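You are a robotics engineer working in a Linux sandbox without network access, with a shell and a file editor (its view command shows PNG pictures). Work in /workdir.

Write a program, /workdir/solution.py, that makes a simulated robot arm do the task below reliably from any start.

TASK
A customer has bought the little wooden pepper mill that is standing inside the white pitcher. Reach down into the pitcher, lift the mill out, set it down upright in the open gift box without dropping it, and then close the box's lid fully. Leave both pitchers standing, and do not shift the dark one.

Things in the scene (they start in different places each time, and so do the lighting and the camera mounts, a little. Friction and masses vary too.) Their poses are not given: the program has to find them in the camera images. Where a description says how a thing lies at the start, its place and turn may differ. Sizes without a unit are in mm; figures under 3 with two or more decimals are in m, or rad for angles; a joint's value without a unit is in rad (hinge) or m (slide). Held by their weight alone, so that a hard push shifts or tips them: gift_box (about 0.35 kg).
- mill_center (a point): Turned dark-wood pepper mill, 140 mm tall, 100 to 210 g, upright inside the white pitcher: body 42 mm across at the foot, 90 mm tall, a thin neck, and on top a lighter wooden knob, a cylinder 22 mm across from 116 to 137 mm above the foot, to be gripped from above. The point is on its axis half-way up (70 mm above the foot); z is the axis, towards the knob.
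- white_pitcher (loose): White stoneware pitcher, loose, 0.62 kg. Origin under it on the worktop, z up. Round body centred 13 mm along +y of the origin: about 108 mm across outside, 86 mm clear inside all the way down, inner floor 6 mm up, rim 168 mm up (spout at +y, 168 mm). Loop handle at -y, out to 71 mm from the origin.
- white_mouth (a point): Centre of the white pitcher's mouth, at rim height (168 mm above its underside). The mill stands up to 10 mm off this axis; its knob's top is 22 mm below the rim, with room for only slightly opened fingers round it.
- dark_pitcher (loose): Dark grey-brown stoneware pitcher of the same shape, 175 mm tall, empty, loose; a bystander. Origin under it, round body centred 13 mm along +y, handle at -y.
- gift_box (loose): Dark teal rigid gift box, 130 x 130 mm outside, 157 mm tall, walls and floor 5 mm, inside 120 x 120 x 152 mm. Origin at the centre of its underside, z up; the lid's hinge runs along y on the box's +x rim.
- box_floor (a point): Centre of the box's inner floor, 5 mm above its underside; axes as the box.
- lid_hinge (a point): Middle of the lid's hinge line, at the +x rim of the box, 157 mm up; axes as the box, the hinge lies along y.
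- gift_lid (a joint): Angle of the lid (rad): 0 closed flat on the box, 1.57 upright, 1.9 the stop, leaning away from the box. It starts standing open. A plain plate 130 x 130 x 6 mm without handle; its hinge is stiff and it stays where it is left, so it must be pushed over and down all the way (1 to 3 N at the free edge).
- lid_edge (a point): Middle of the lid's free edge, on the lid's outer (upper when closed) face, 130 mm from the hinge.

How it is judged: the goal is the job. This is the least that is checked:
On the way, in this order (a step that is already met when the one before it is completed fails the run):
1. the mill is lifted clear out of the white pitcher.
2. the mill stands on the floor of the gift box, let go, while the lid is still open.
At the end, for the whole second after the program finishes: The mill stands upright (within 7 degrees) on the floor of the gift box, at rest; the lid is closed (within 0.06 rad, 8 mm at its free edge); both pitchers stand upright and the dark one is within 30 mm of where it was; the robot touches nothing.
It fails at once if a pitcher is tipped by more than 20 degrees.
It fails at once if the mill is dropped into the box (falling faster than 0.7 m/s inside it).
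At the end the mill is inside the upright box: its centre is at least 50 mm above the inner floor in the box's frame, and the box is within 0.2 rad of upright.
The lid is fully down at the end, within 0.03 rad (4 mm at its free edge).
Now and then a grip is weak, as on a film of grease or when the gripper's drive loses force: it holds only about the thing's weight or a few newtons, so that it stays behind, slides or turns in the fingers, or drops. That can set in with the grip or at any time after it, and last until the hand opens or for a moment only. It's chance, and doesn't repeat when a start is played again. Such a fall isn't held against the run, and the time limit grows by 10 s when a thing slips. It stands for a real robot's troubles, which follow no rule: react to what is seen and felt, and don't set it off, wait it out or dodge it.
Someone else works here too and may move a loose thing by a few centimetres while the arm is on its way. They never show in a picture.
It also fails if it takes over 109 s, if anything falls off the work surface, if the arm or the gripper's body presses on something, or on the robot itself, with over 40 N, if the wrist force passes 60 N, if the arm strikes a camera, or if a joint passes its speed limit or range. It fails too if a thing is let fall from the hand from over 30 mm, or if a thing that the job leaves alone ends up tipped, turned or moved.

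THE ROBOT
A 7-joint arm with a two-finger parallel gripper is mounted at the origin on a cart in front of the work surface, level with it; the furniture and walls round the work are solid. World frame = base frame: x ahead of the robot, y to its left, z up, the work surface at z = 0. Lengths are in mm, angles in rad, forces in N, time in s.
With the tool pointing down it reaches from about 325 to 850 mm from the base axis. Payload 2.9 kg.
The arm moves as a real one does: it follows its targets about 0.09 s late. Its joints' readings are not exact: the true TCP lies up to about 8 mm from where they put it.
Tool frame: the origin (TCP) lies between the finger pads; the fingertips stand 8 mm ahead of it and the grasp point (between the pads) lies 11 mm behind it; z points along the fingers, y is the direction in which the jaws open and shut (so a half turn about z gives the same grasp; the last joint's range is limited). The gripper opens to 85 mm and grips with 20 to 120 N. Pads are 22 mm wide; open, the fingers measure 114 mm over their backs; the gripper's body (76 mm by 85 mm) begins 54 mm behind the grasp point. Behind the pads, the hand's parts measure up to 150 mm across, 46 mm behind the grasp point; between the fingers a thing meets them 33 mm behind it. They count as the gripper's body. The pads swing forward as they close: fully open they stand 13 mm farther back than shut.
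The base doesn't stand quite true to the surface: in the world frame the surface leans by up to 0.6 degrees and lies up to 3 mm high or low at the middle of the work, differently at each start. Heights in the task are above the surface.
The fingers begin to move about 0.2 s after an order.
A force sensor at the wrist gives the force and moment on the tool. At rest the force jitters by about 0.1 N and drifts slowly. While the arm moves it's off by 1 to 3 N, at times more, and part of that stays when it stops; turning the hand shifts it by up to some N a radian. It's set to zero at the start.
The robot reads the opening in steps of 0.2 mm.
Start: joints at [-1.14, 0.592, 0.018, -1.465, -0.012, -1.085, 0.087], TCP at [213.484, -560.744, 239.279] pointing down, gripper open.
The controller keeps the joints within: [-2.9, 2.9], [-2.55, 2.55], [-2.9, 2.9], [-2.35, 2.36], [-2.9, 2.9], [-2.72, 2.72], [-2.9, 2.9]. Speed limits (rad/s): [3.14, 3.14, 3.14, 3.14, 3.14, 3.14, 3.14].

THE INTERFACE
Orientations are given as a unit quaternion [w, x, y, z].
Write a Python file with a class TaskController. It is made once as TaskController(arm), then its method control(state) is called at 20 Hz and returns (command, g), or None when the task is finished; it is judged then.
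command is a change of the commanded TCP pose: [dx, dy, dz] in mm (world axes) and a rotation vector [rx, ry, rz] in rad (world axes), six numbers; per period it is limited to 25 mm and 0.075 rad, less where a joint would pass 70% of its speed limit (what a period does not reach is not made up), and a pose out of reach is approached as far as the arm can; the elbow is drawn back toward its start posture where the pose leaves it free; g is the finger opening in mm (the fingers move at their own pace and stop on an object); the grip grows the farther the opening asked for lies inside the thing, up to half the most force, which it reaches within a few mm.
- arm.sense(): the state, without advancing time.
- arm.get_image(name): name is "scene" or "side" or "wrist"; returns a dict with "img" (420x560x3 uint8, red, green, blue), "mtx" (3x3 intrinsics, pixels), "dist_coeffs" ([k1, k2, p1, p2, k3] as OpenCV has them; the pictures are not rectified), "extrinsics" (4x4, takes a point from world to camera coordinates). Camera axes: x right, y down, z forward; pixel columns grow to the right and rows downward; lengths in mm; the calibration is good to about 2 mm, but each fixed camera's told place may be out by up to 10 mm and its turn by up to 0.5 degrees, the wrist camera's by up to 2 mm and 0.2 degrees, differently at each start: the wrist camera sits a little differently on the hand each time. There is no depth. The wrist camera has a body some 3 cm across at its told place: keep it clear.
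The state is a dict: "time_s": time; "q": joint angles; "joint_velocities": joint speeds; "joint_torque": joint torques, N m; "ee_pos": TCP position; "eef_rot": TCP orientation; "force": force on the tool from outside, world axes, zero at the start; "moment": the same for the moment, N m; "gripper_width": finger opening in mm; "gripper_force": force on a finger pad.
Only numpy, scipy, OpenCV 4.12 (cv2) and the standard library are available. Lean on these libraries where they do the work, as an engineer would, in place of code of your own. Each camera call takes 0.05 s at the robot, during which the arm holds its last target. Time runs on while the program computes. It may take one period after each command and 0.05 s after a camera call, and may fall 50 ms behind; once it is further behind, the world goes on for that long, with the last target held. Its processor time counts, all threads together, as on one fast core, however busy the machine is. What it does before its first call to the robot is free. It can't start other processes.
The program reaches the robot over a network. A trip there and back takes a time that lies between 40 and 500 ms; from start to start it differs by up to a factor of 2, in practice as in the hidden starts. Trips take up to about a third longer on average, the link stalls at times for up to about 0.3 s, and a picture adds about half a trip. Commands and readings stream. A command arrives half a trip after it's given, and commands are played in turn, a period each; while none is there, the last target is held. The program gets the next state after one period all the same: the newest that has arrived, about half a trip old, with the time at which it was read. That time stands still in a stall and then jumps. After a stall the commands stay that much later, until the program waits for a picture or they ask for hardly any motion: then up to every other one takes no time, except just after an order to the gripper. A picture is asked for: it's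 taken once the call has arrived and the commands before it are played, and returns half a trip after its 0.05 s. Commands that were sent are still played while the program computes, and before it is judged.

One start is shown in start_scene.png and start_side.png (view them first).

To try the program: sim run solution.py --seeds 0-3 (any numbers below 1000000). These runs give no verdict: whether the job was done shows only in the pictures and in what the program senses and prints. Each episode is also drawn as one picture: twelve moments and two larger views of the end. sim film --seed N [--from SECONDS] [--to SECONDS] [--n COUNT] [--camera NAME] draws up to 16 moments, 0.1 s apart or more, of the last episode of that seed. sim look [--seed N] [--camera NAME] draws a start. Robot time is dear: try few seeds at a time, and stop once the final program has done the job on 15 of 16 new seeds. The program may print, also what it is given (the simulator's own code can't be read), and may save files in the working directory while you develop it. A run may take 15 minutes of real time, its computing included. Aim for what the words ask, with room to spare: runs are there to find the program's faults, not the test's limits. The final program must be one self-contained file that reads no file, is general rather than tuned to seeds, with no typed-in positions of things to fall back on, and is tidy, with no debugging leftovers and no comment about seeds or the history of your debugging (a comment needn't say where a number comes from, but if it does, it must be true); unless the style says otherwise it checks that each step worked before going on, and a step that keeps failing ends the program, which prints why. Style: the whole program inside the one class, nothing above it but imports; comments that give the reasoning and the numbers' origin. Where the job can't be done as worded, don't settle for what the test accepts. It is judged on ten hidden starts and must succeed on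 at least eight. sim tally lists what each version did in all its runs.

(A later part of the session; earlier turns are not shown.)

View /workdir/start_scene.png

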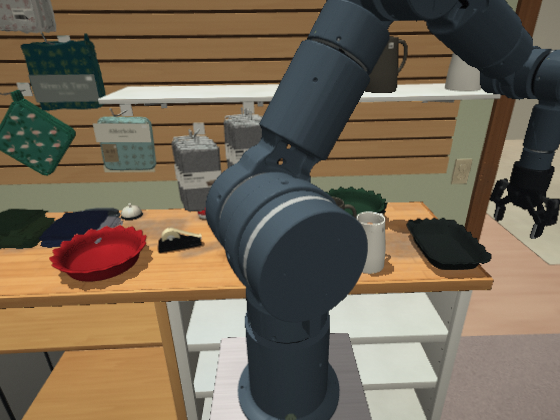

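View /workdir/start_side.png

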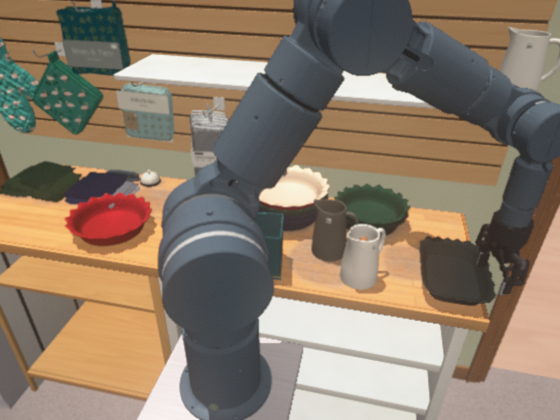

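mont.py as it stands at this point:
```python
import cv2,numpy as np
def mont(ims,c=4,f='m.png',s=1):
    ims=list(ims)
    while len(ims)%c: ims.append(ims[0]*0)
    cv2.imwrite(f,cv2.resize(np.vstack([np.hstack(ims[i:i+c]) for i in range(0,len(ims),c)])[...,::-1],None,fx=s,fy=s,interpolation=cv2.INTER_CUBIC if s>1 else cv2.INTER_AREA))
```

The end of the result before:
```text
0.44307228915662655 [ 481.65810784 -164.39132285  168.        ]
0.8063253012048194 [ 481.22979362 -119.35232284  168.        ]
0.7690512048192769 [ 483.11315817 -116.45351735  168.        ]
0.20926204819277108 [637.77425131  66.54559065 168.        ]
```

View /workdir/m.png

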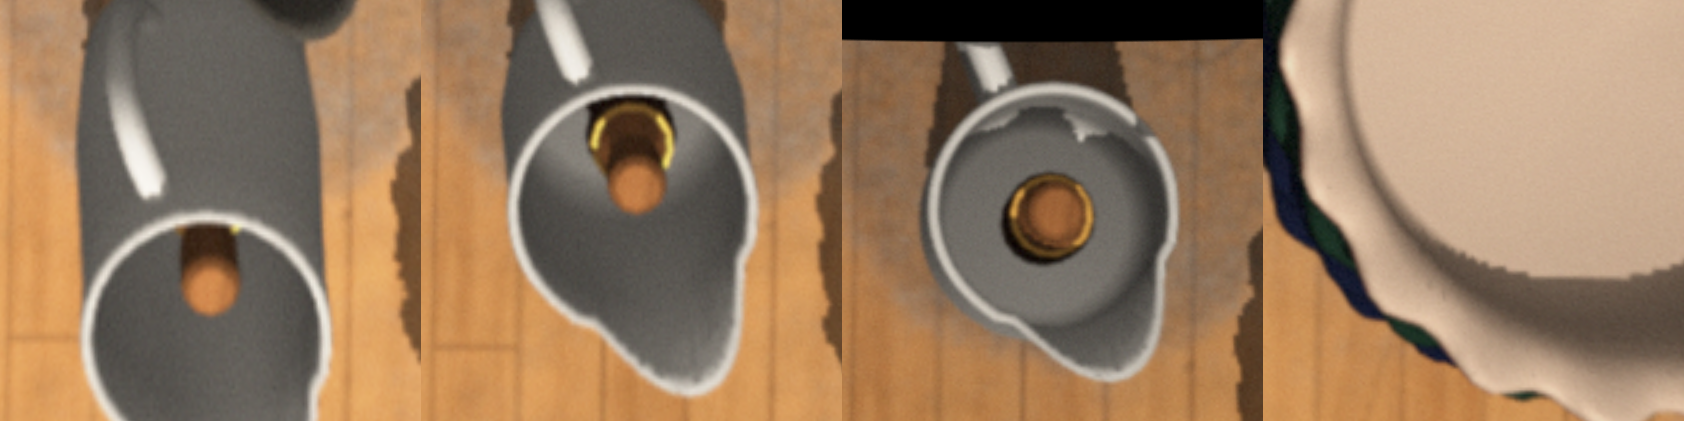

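```bash
cd /workdir; sim run p2.py --seeds 0-5 | grep -v drawn; python3 -c "
import pickle,glob;from mont import *
L=[]
for f in sorted(glob.glob('d/sv*')):
  o=[i['img'] for i in pickle.load(open(f,'rb'))[0]];L+=o+[o[0]*0]*(5-len(o));print(f)
mont(L,5,s=.7)"
```

View /workdir/m.png

```text
seed 0: ran (14.91 s)
  peaks (forces smoothed over 0.04 s; joint_speed as a share of its limit): {'wrist_N': 3.76, 'joint_speed': 0.3}
  printed:
    0.5033132530120481 [512.286 -61.031 168.   ]
    59344979
seed 1: ran (15.09 s, 0.06 s of it while the program computed)
  peaks (forces smoothed over 0.04 s; joint_speed as a share of its limit): {'wrist_N': 2.73, 'joint_speed': 0.3}
  printed:
    0.7210090361445782 [ 441.9   -202.233  168.   ]
    65000188
seed 2: ran (15.34 s)
  peaks (forces smoothed over 0.04 s; joint_speed as a share of its limit): {'wrist_N': 2.56, 'joint_speed': 0.3}
  printed:
    0.7790662650602409 [ 482.021 -117.314  168.   ]
    65550000
seed 3: ran (16.46 s, 0.05 s of it while the program computed)
  peaks (forces smoothed over 0.04 s; joint_speed as a share of its limit): {'wrist_N': 4.16, 'joint_speed': 0.3}
  printed:
    0.5432981927710843 [ 439.565 -337.611  168.   ]
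    71474920
seed 4: ran (15.47 s, 0.07 s of it while the program computed)
  peaks (forces smoothed over 0.04 s; joint_speed as a share of its limit): {'wrist_N': 4.09, 'joint_speed': 0.3}
  printed:
    0.7990210843373493 [ 528.116 -169.697  168.   ]
    64701487
seed 5: ran (15.73 s)
  peaks (forces smoothed over 0.04 s; joint_speed as a share of its limit): {'wrist_N': 3.4, 'joint_speed': 0.3}
  printed:
    0.8368975903614455 [ 430.824 -261.441  168.   ]
    68040192
6 run
d/sv59344979.pkl
d/sv64701487.pkl
d/sv65000188.pkl
d/sv65550000.pkl
d/sv68040192.pkl
d/sv71474920.pkl
```

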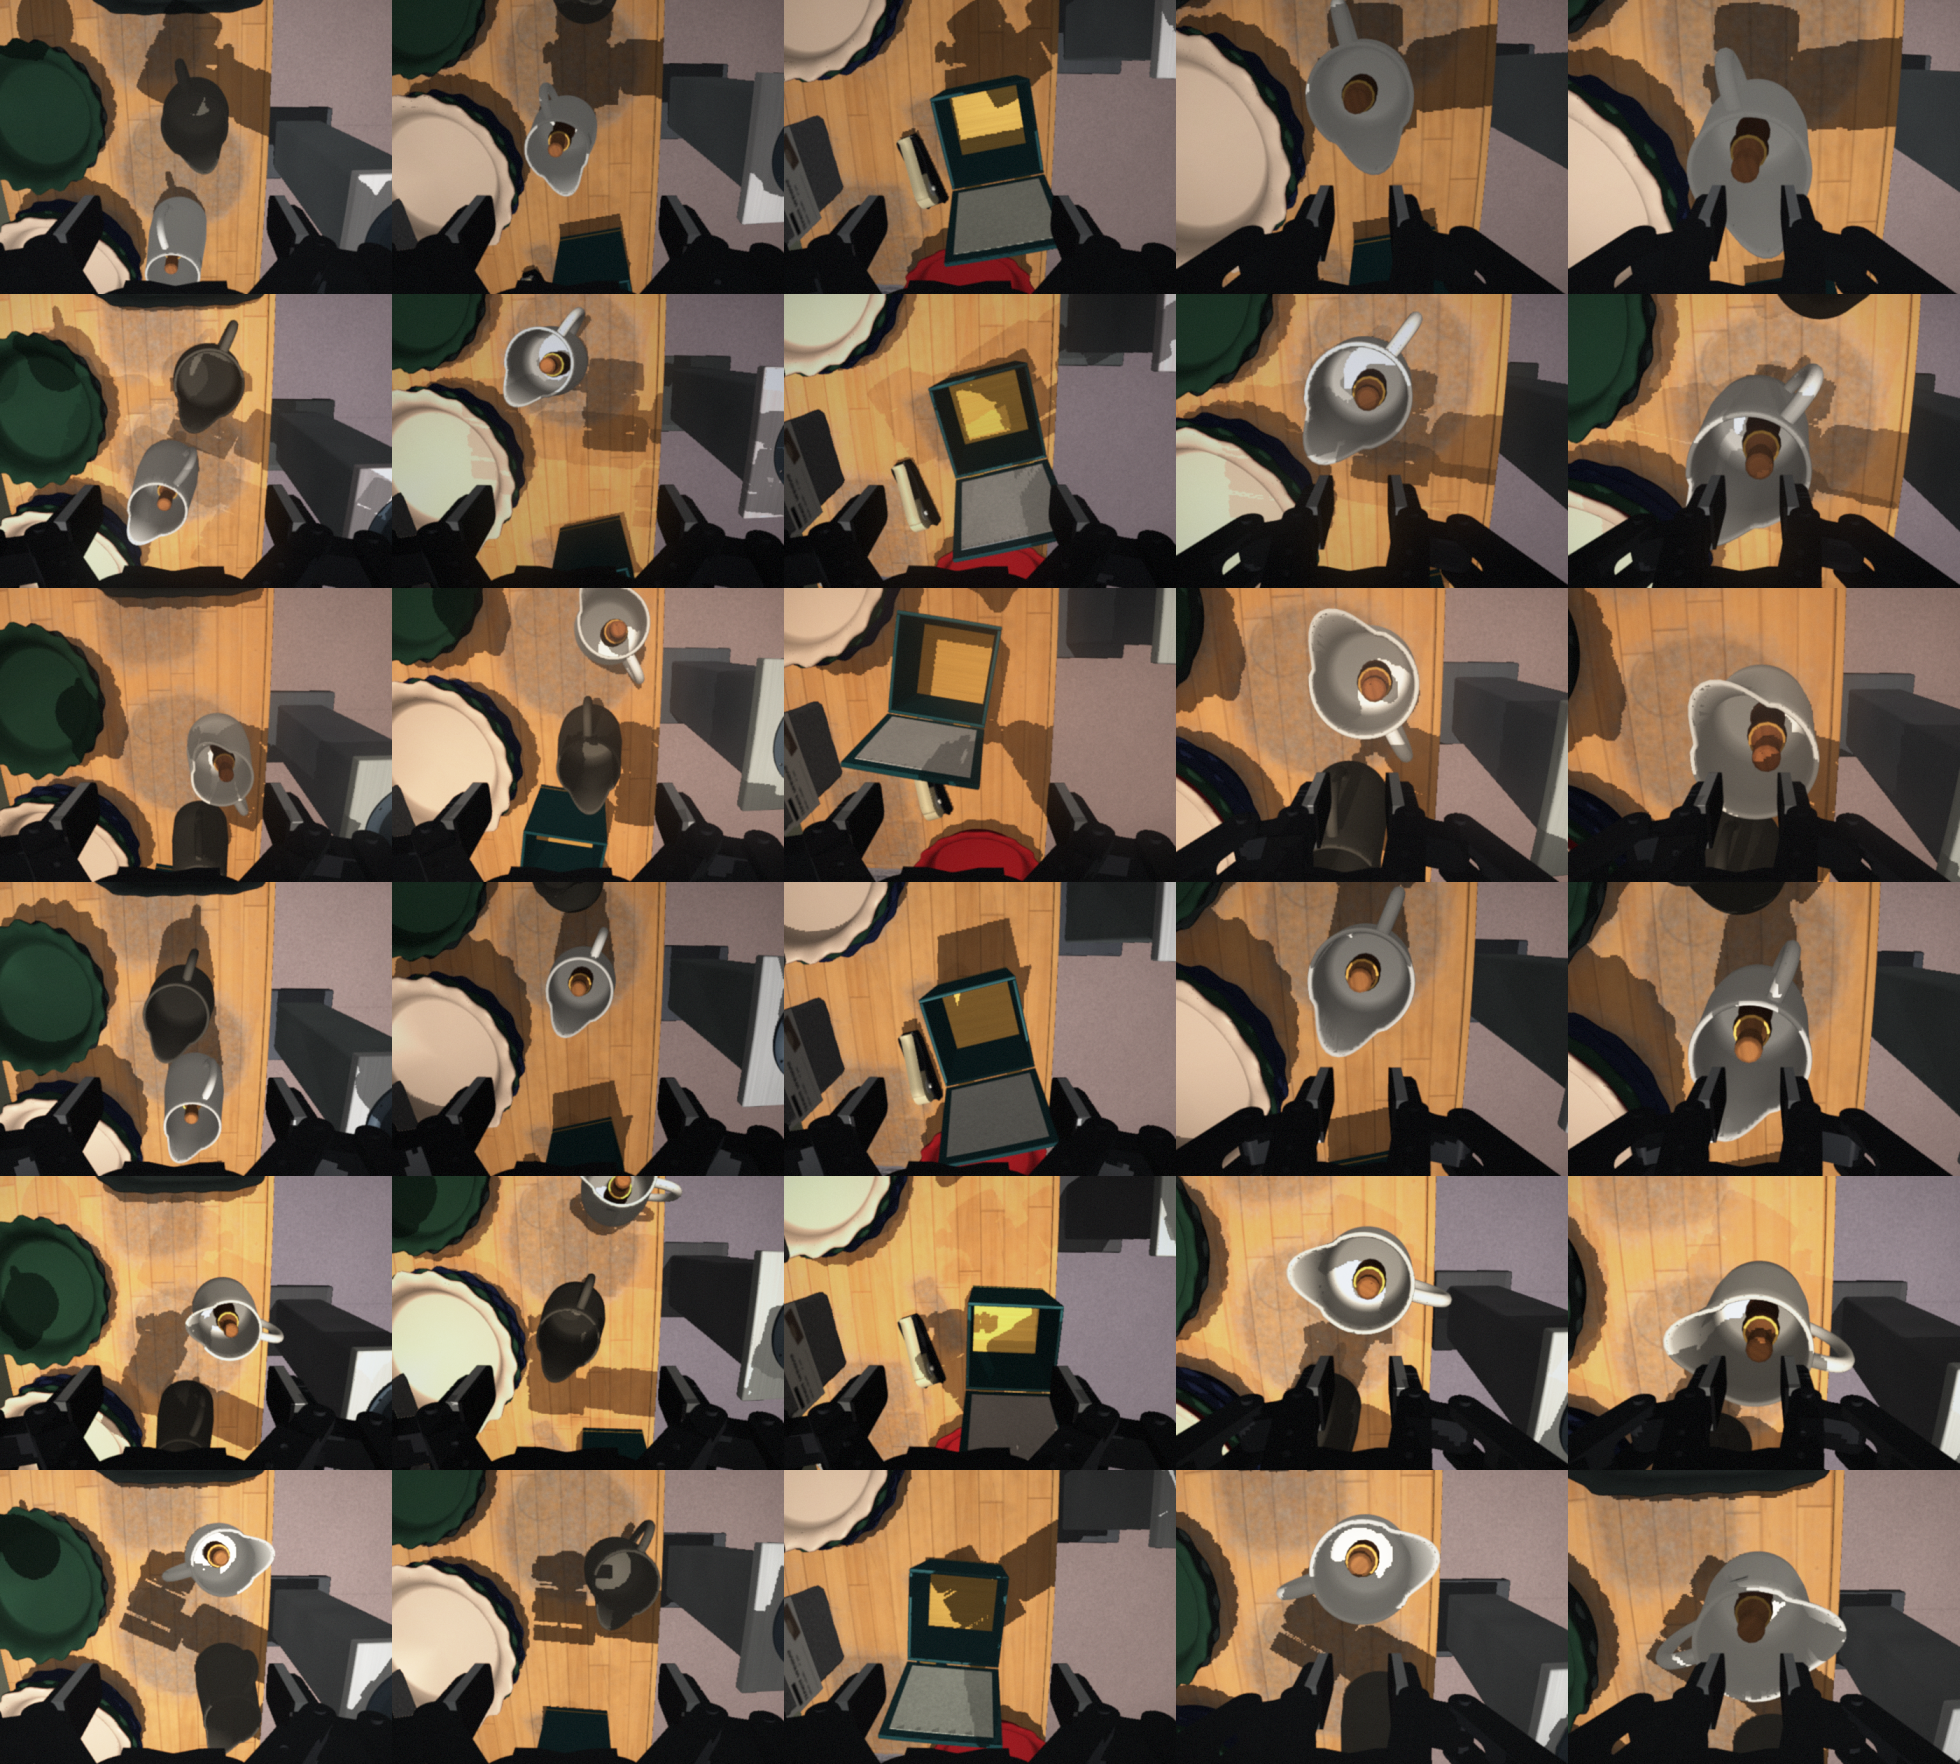

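```bash
cd /workdir; python3 -c "
import pickle,glob;from mont import *
L=[];M=[]
for f in sorted(glob.glob('d/sv*')):
  o=[i['img'] for i in pickle.load(open(f,'rb'))[0]];L+=[o[3][20:260,160:400],o[4][110:350,160:400]]
  for k in (1,3,4):
    a=cv2.GaussianBlur(o[k].astype('f4'),(0,0),.8);r=(a[...,2]+2)/(a[...,0]+2);M.append(np.dstack([(r>.68)*(a[...,2]>58)*255,np.clip(r*200,0,255),a[...,2]]).astype('u1'))
  a=cv2.GaussianBlur(o[2].astype('f4'),(0,0),1);t=(np.minimum(a[...,1],a[...,2]*1.2)-1.3*a[...,0]);M.append(np.dstack([np.clip(t*10+60,0,255)]*3).astype('u1'))
  print(o[4][300,200],o[4][380,140],o[4][260,260],o[4][215,265],np.median(o[2][t>4],0))
mont(L,4,s=2);mont(M,4,'m2.png',.75)"
```

View /workdir/m.png

View /workdir/m2.png

```text
[76 76 74] [16 15 18] [92 78 70] [73 48 28] [12. 26. 27.]
[56 55 55] [13 14 14] [77 61 55] [87 55 36] [33. 54. 53.]
[23 23 23] [5 0 4] [102  94  86] [120  73  45] [22. 38. 38.]
[59 59 60] [5 5 6] [88 81 79] [54 33 20] [11. 24. 25.]
[52 51 49] [2 3 9] [78 57 40] [122  74  38] [ 9. 20. 20.]
[71 73 70] [12 16 15] [105 100  95] [69 43 27] [15. 29. 30.]
```

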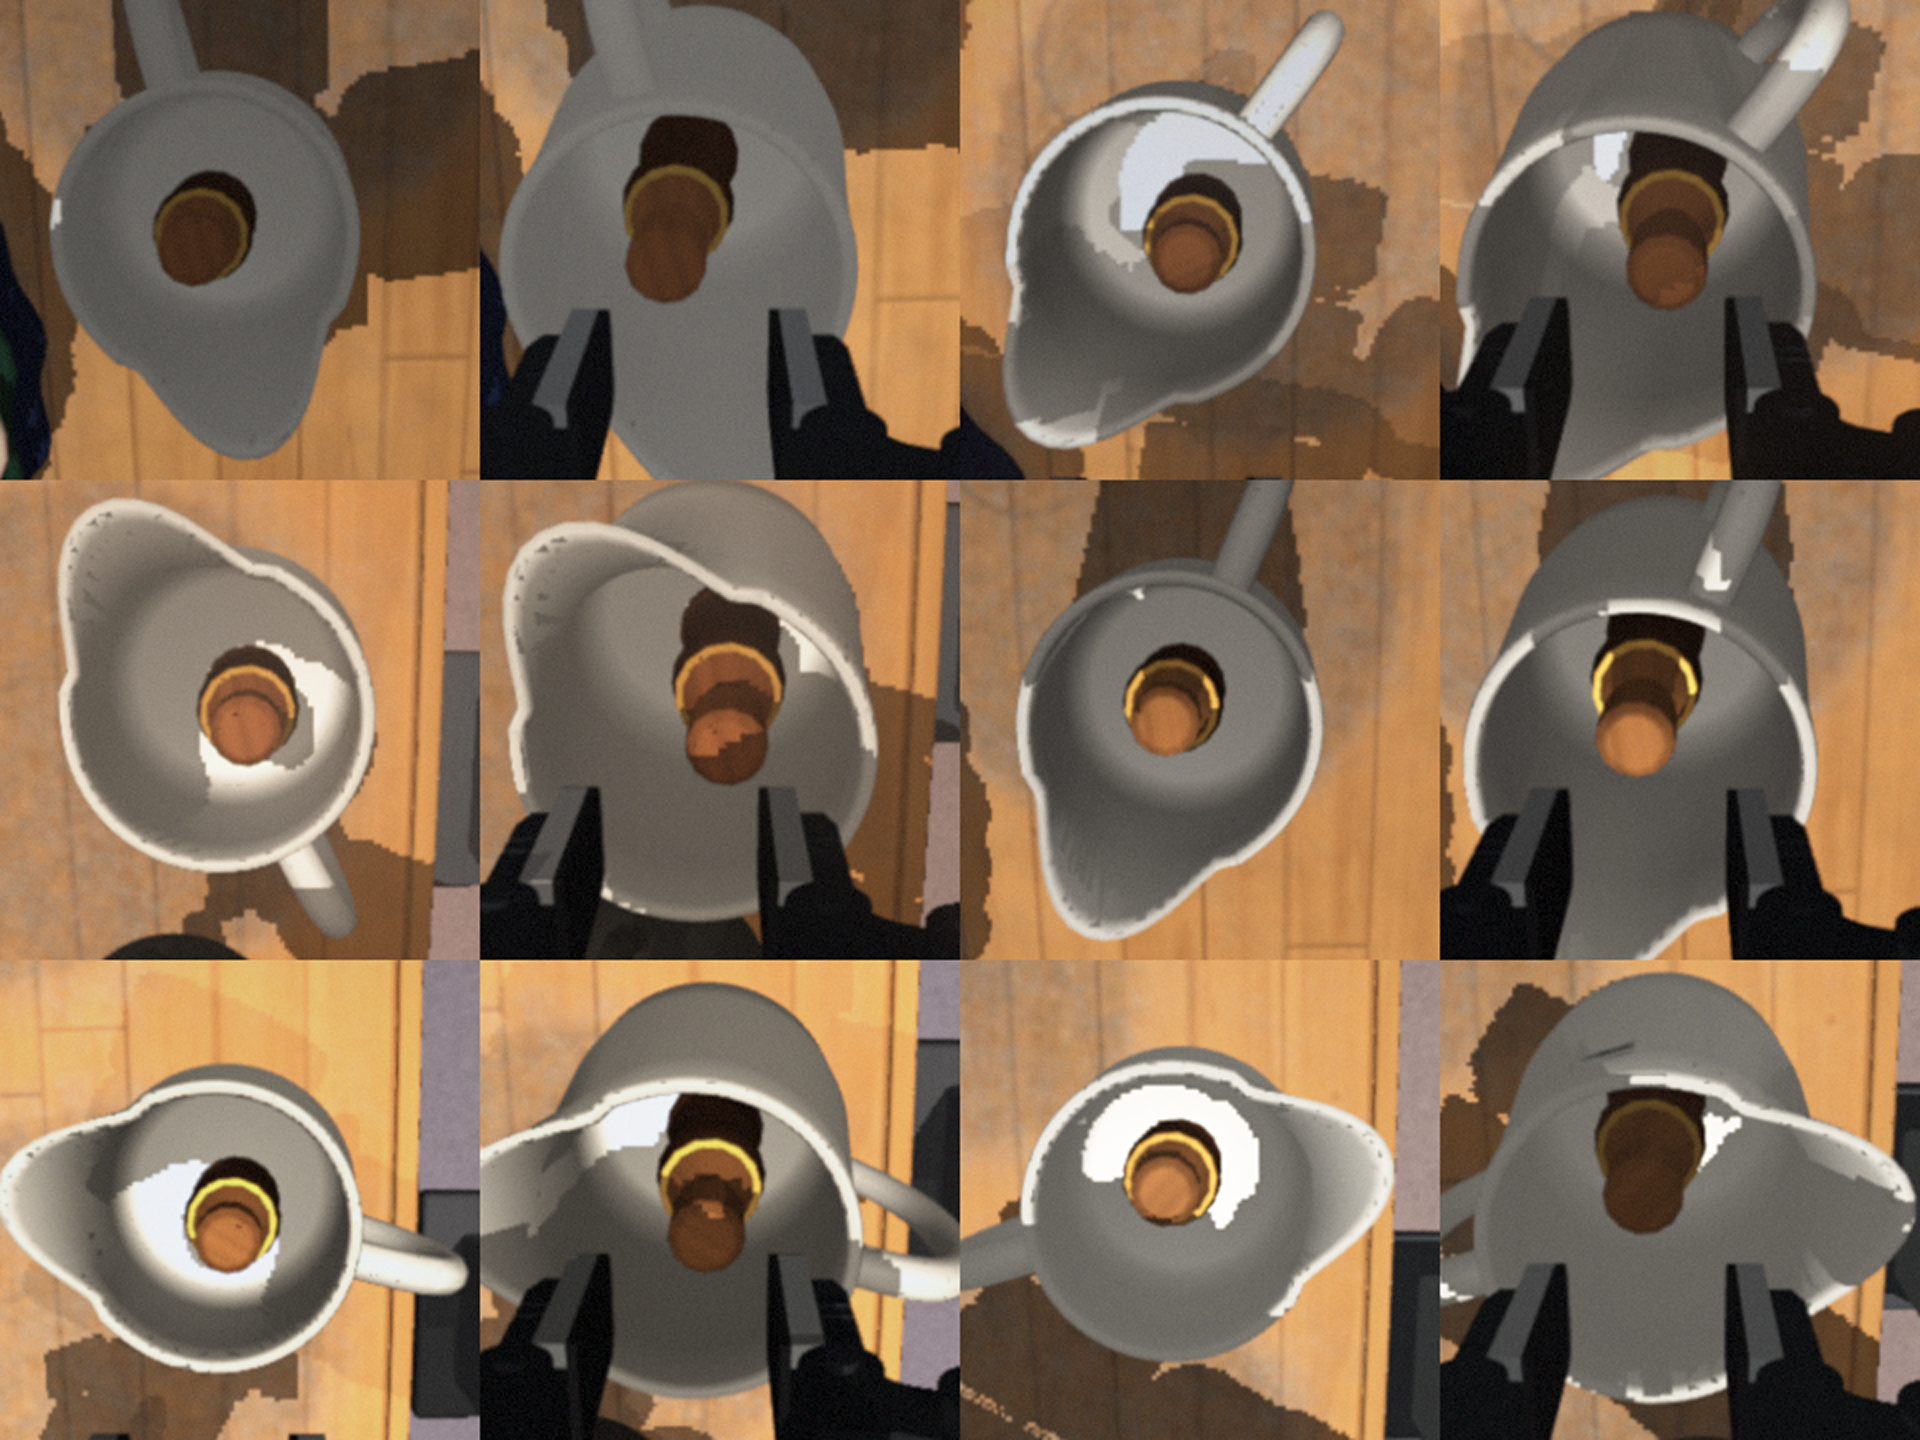

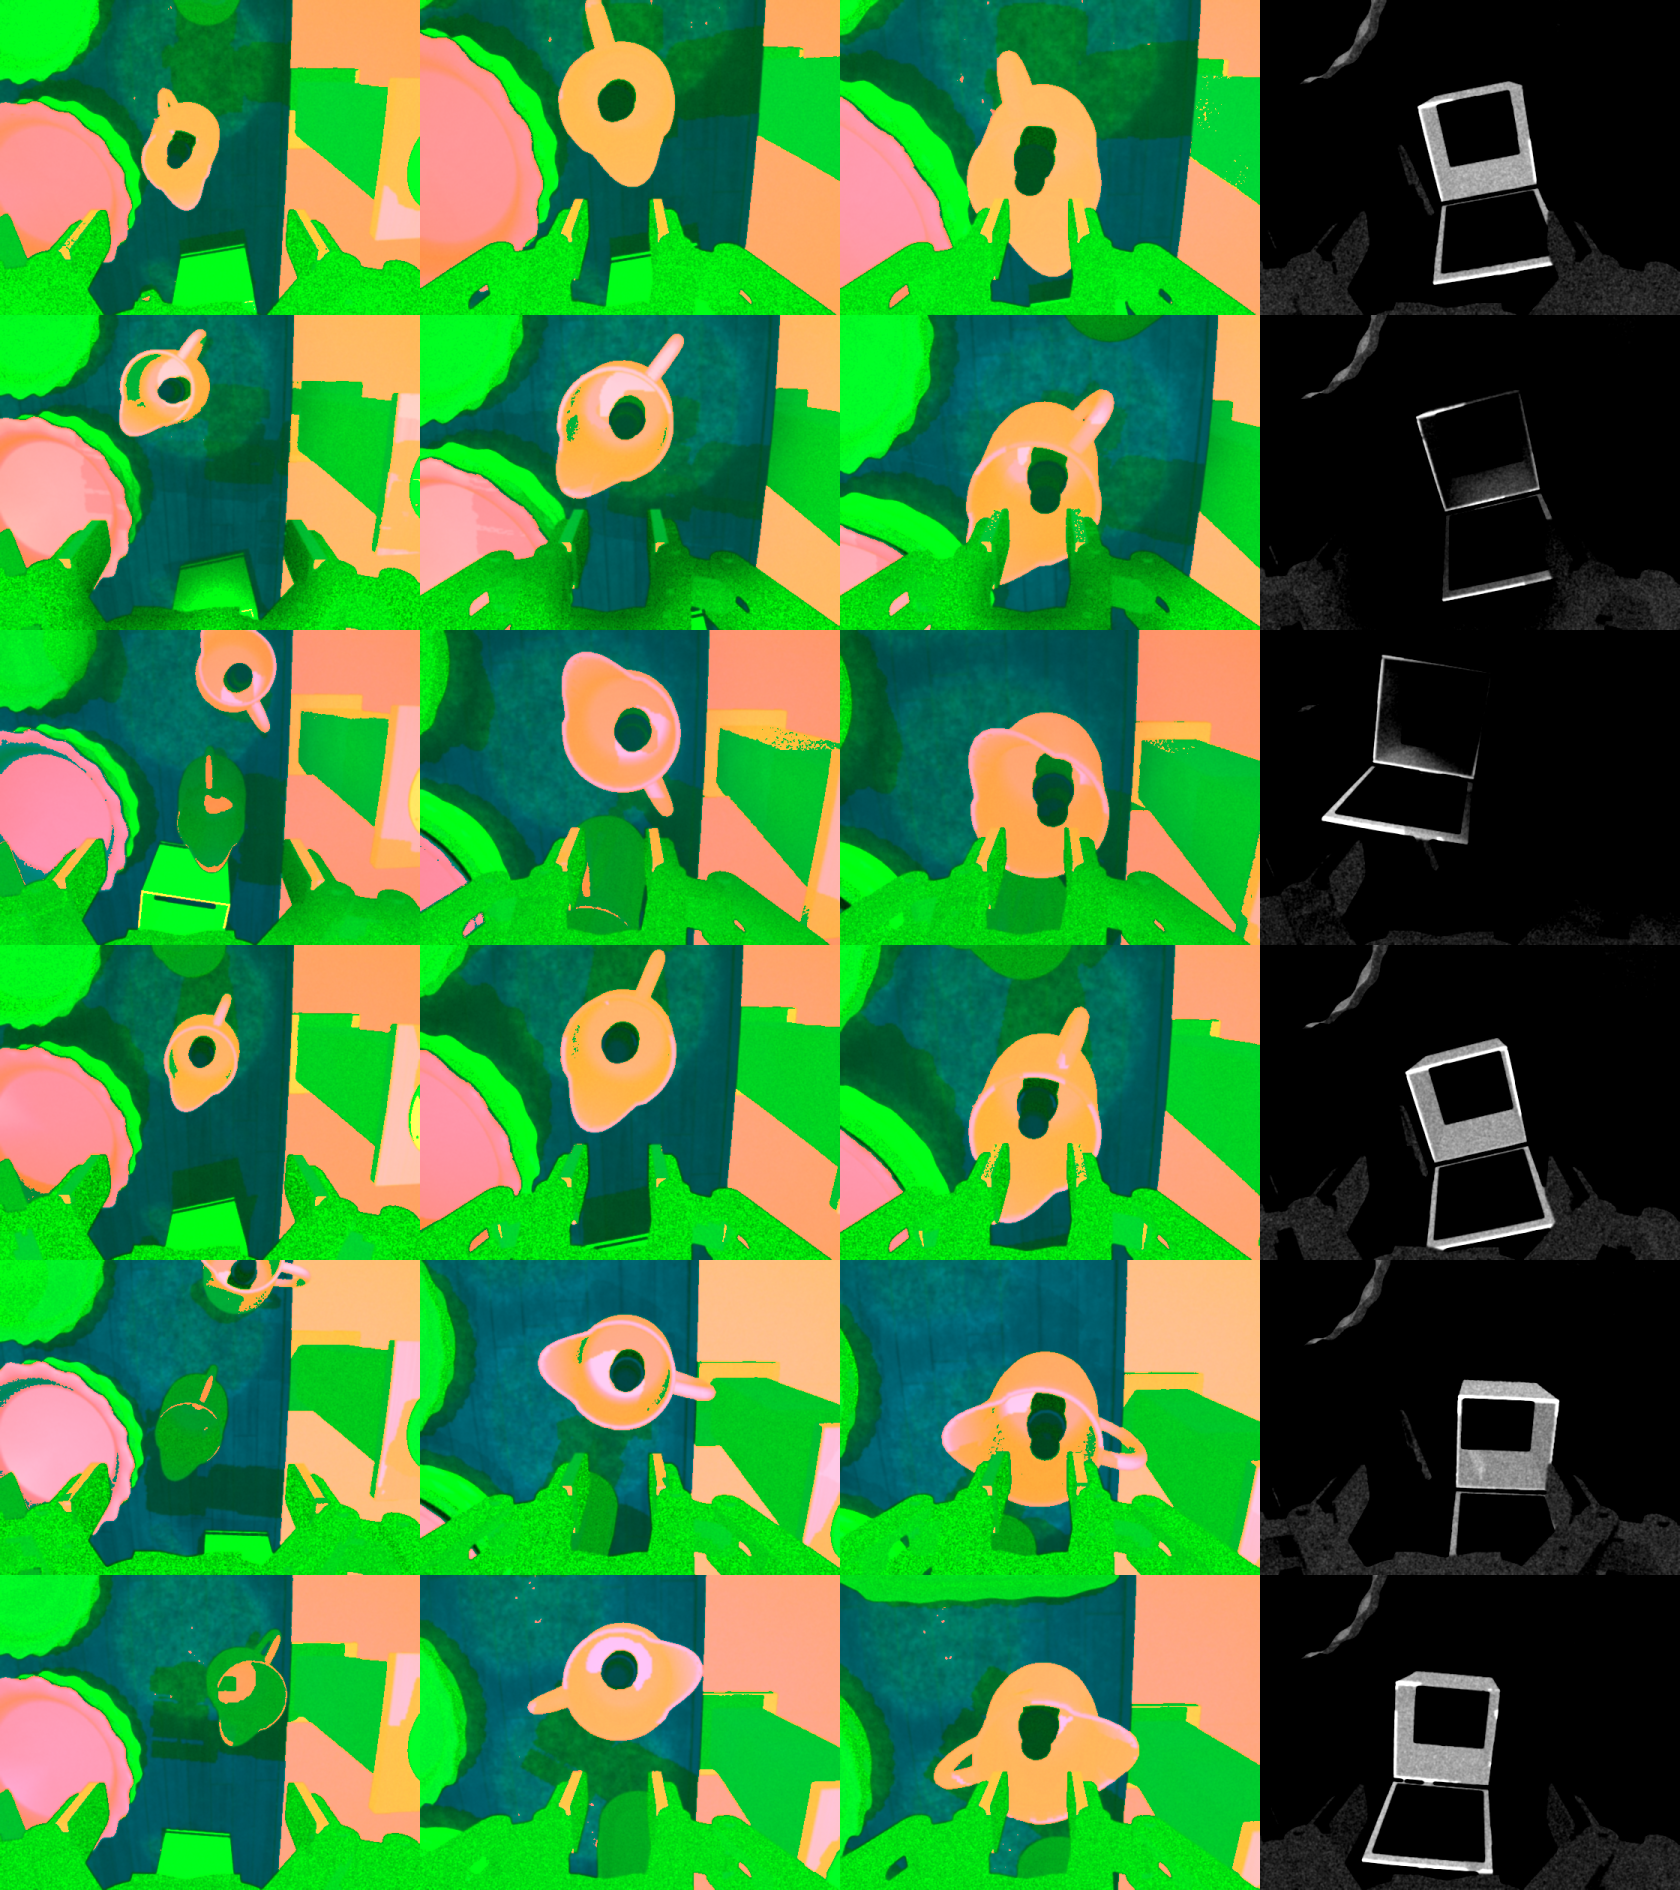

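```bash
cd /workdir; cat > vis.py <<'E'
import cv2
import numpy as np
from scipy import ndimage, optimize
from scipy.spatial.transform import Rotation
class V:
    RIM_Z=168.;RIM_R=42.;KNOB_R=11.;KNOB_H=137.;BOX_HALF=65.;BOX_H=157.;WALL=5.;LID=130.;LID_T=6.
    @staticmethod
    def project(view, points):
        cam = points @ view["extrinsics"][:3, :3].T + view["extrinsics"][:3, 3]
        uv = cam[..., :2] / cam[..., 2:]
        r2 = np.minimum((uv ** 2).sum(-1, keepdims=True), 1.5)
        k1, k2 = view["dist_coeffs"][:2]
        return uv * (1 + k1 * r2 + k2 * r2 ** 2) * np.diag(view["mtx"])[:2] + view["mtx"][:2, 2]
    @staticmethod
    def on_plane(view, pixels, z):
        uv = cv2.undistortPoints(np.array(pixels, float).reshape(-1, 1, 2), view["mtx"], view["dist_coeffs"])
        rays = np.c_[uv[:, 0], np.ones(len(uv))] @ view["extrinsics"][:3, :3]
        return (view["eye"] + rays * (z - view["eye"][2]) / rays[:, 2:]).squeeze()
    @staticmethod
    def sample(image, pixels):
        return ndimage.map_coordinates(image, [pixels[..., 1], pixels[..., 0]], order=1, mode="nearest")
    @staticmethod
    def prep(view):
        view["eye"] = np.linalg.inv(view["extrinsics"])[:3, 3]
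        view["rgb"] = cv2.split(cv2.GaussianBlur(view["img"].astype(np.float32), (0, 0), 0.8) + 2)
        return view
    def fit_outline(self, view, image, outline, guess, spread, contrast, reaches=(10, 5, 3)):
        guess = np.array(guess, float); x=guess
        for reach in reaches:
            points, along, outward = outline(x)
            px = self.project(view, points)
            normal = (self.project(view, points + along) - px)[:, ::-1] * [1, -1]
            normal *= np.sign(((self.project(view, points + outward) - px) * normal).sum(1, keepdims=True))
            normal /= np.linalg.norm(normal, axis=1, keepdims=True)+1e-9
            steps = np.arange(-reach-2, reach+2.1, 0.25)
            profile = self.sample(image, px[:, None] + steps[:, None] * normal[:, None])
            slope = 4*ndimage.gaussian_filter1d(profile, 2, axis=1, order=1)[:,8:-8]
            seen = slope.max(1) > contrast
            edge = px + steps[8:-8][slope.argmax(1), None] * normal
            def misfit(x):
                gap = ((self.project(view, outline(x)[0]) - edge) * normal).sum(1)
                return np.r_[gap * seen, (x - guess) / spread]
            x = optimize.least_squares(misfit, x, loss="cauchy", f_scale=reach / 5, x_scale=spread, max_nfev=15).x
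        s.dbg=(self.project(view,outline(x)[0]),seen & (abs(misfit(x)[:len(seen)]) < 1.5))
        return x, s.dbg[1]
    @staticmethod
    def arc(centre, radius, angles):
        out = np.c_[np.cos(angles), np.sin(angles), 0 * angles]
        return centre + radius * out, np.cross([0, 0, 1], out), out
    def find_mill(self, view):
        red, green, blue = view["rgb"]
        grey = (blue > 0.68 * red) & (blue > 42)
        n, labels, stats, centres = cv2.connectedComponentsWithStats(cv2.morphologyEx((~grey).astype(np.uint8),cv2.MORPH_OPEN,np.ones((5,5),np.uint8)))
        scale = view["mtx"][0, 0] / (view["eye"][2] - 90)
        best=None
        for k in range(1, n):
            if not 600 < stats[k, cv2.CC_STAT_AREA] / scale ** 2 < 4500: continue
            blob = labels == k
            if np.median(red[blob]/blue[blob]) > 1.6 and (best is None or blob.sum()>best.sum()): best=blob
        return None if best is None else np.argwhere(best)[:, ::-1]
    def find_rim(self, view, near):
        red, green, blue = view["rgb"]
        grey = np.clip((blue / red - 0.55) / 0.3, 0, 1)*np.clip((blue-30)/30,0,1)
        ang=np.linspace(0,2*np.pi,90,endpoint=False)
        grid = np.mgrid[-18:19:2, -18:19:2, 0:1].reshape(3, -1).T + [*near[:2], self.RIM_Z]
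        ring = lambda r: self.sample(grey, self.project(view, grid[:, None] + self.arc(0, r, ang)[0])).mean(1)
        guess = grid[np.argmax(ring(self.RIM_R - 2.5) - ring(self.RIM_R + 2.5))]
        return self.fit_outline(view, -grey, lambda x: self.arc(x, self.RIM_R, ang), guess, [20, 20, 10], 0.1,(5,3,2))
    def find_knob(self, view, blob, z):
        pts = self.on_plane(view, blob, z)
        away = pts.mean(0)[:2] - view["eye"][:2]; away/=np.linalg.norm(away)
        d = pts[:, :2] @ away
        guess = pts[d > d.max() - 4, :2].mean(0) - (self.KNOB_R - 2.4) * away
        ang = np.arctan2(away[1], away[0]) + np.linspace(-1.4, 1.4, 30)
        return self.fit_outline(view, view["rgb"][2], lambda x: self.arc(np.r_[x, z], self.KNOB_R, ang), guess, [10, 10], 3,(5,3))
    def box_outline(self, view, box):
        # box: (...,4)
        box=np.asarray(box)
        a = box[..., 3, None] + np.repeat([1, 2, 3, 0, 1, 2, 3], 9) * np.pi / 2
        out = np.stack([np.cos(a), np.sin(a), 0 * a], -1); along = np.cross([0, 0, 1], out)
        t = np.tile(np.linspace(-52, 52, 9), 7)[:, None]
        floor = np.arange(63) >= 27
        eye = ((view["eye"] - box[..., None, :3]) * out).sum(-1)
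        half = np.where(floor, self.BOX_HALF - self.WALL, self.BOX_HALF)
        z = np.where(floor, np.where(eye < half, self.WALL, self.BOX_H), np.where(eye < half, self.BOX_H, 0))
        t = t*np.where(floor&(eye>=half),.5,1)[...,None]
        p = box[..., None, :3] + half[:, None] * out + t * along + z[..., None] * [0, 0, 1]
        return p, along, np.where(floor, -1, 1)[:, None] * out
    def find_box(self, view, near, reach):
        red, green, blue = view["rgb"]
        teal = np.clip(((green+blue) / (2*red) - 0.75) / 0.35, 0, 1)*(red<90)
        inside = cv2.blur(cv2.dilate(teal, np.ones((5, 5))),(3,3)).astype(np.float32)
        def cost(x):
            p, _, out = self.box_outline(view, np.c_[x[0],x[1],0*x[0],x[2]])
            return (self.sample(inside, self.project(view, p + 9 * out)) - self.sample(inside, self.project(view, p - 2.5 * out))).mean(1)
        g=np.mgrid[-reach:reach+1:9,-reach:reach+1:9,np.pi/4:3*np.pi/4:.16].reshape(3,-1)+np.c_[[near[0],near[1],0]]
        g=g[:,self.sample(inside,self.project(view,np.c_[g[0]-62*np.cos(g[2]),g[1]-62*np.sin(g[2]),0*g[0]+157]))>.3]
        x=g[:,cost(g).argmin()]
        return self.fit_outline(view, np.log(red+10), lambda b: self.box_outline(view, b), [x[0],x[1],0,x[2]], [30, 30, 5, .3], 0.06)
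    def lid_outline(self, box, angle):
        ex=np.array([np.cos(box[3]),np.sin(box[3]),0]);ez=np.array([0,0,1.]);ey=np.cross(ez,ex)
        u=-np.cos(angle)*ex+np.sin(angle)*ez;n=np.sin(angle)*ex+np.cos(angle)*ez
        h=box[:3]+65*ex+157*ez
        t=np.linspace(.15,.85,9)[:,None]
        p=np.vstack([h+130*t*u+65*ey,h+130*t*u-65*ey,h+130*u+6*n+(130*t-65)*ey])
        return p,np.repeat([u,u,ey],9,0),np.repeat([ey,-ey,u],9,0)
    def find_lid(self,view,box):
        red, green, blue = view["rgb"]
        teal = np.clip(((green+blue) / (2*red) - 0.75) / 0.5, 0, 1)*(red<90)
        def sc(a):
            p,_,o=self.lid_outline(box,a);return (self.sample(teal,self.project(view,p-3*o))-self.sample(teal,self.project(view,p+4*o))).mean()
        a=max(np.arange(0,2,.03),key=sc)
        return self.fit_outline(view,np.log(red+10),lambda x:self.lid_outline(box,x[0]),[a],[.3],.06,(6,4))
s=V()
if __name__=='__main__':
    import pickle,glob,time;from mont import *
    np.set_printoptions(precision=2,suppress=True)
    L=[]
    def dr(v):
        for p,g in zip(*s.dbg): cv2.circle(v['img'],tuple(np.round(p).astype(int)),1,(0,255,0) if g else (255,0,255),-1)
    for f in sorted(glob.glob('d/sv*')):
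        o=[s.prep(i) for i in pickle.load(open(f,'rb'))[0]];print(f)
        for v in o:
            b=s.find_mill(v);print(None if b is None else s.on_plane(v,b.mean(0),90)[:2],end=' ')
        m=s.on_plane(o[3],s.find_mill(o[3]).mean(0),90)
        x,g=s.find_rim(o[3],m);print('\n rim',x,g.mean());dr(o[3])
        x,g=s.find_knob(o[4],b,x[2]-25);print(' knob',x,g.mean());dr(o[4])
        t=time.process_time();x,g=s.find_box(o[2],(480,190),135);print(' box',x,g.mean(),time.process_time()-t);dr(o[2])
        x,g=s.find_lid(o[2],x);print(' lid',x,g.mean());dr(o[2])
        L+=[v['img'] for v in o[2:]]
    mont(L,3)
E
python3 vis.py
```

View /workdir/m.png

```text
d/sv59344979.pkl
None [515.94 -57.7 ] None [517.16 -57.97] [517.09 -57.43] 
 rim [513.59 -62.75 168.96] 0.5555555555555556
 knob [517.52 -57.63] 1.0
 box [462.73 232.69  -4.56   1.77] 0.5555555555555556 0.164351519
 lid [1.74] 0.8518518518518519
d/sv64701487.pkl
[ 526.99 -146.65] [ 521.46 -164.28] None [ 524.12 -165.83] [ 524.49 -162.45] 
 rim [ 531.94 -168.42  167.73] 0.5444444444444444
 knob [ 524.85 -165.51] 1.0
 box [463.31 220.06  -7.71   1.82] 0.7142857142857143 0.14202190100000012
 lid [-0.01] 0.6666666666666666
d/sv65000188.pkl
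[ 429.52 -192.62] [ 433.85 -195.43] None [ 431.14 -197.61] [ 431.   -195.93] 
 rim [ 439.77 -201.65  166.45] 0.6
 knob [ 431.56 -196.61] 1.0
 box [521.54 163.87  -5.42   1.4 ] 0.6984126984126984 0.1381337610000002
 lid [-0.05] 1.0
d/sv65550000.pkl
None [ 483.43 -120.62] None [ 484.55 -118.61] [ 485.18 -115.43] 
 rim [ 483.42 -117.64  164.67] 0.5666666666666667
 knob [ 485.16 -118.11] 1.0
 box [477.87 253.13   1.99   1.82] 0.5555555555555556 0.14425508199999992
 lid [1.69] 0.48148148148148145
d/sv68040192.pkl
[ 426.57 -254.56] [ 428.92 -248.97] None [ 426.1  -253.43] [ 426.29 -252.74] 
 rim [ 430.44 -260.74  171.45] 0.4888888888888889
 knob [ 426.6  -256.36] 0.9666666666666667
 box [428.95 279.18  11.12   1.54] 0.6190476190476191 0.13717425799999994
 lid [0.66] 0.3333333333333333
d/sv71474920.pkl
[ 445.11 -342.4 ] None None [ 442.1  -341.58] [ 442.69 -338.24] 
 rim [ 439.04 -338.39  168.94] 0.5555555555555556
 knob [ 441.75 -344.1 ] 0.9666666666666667
 box [508.38 248.86 -10.24   1.47] 0.6666666666666666 0.14452857800000007
 lid [1.79] 0.8148148148148148
```

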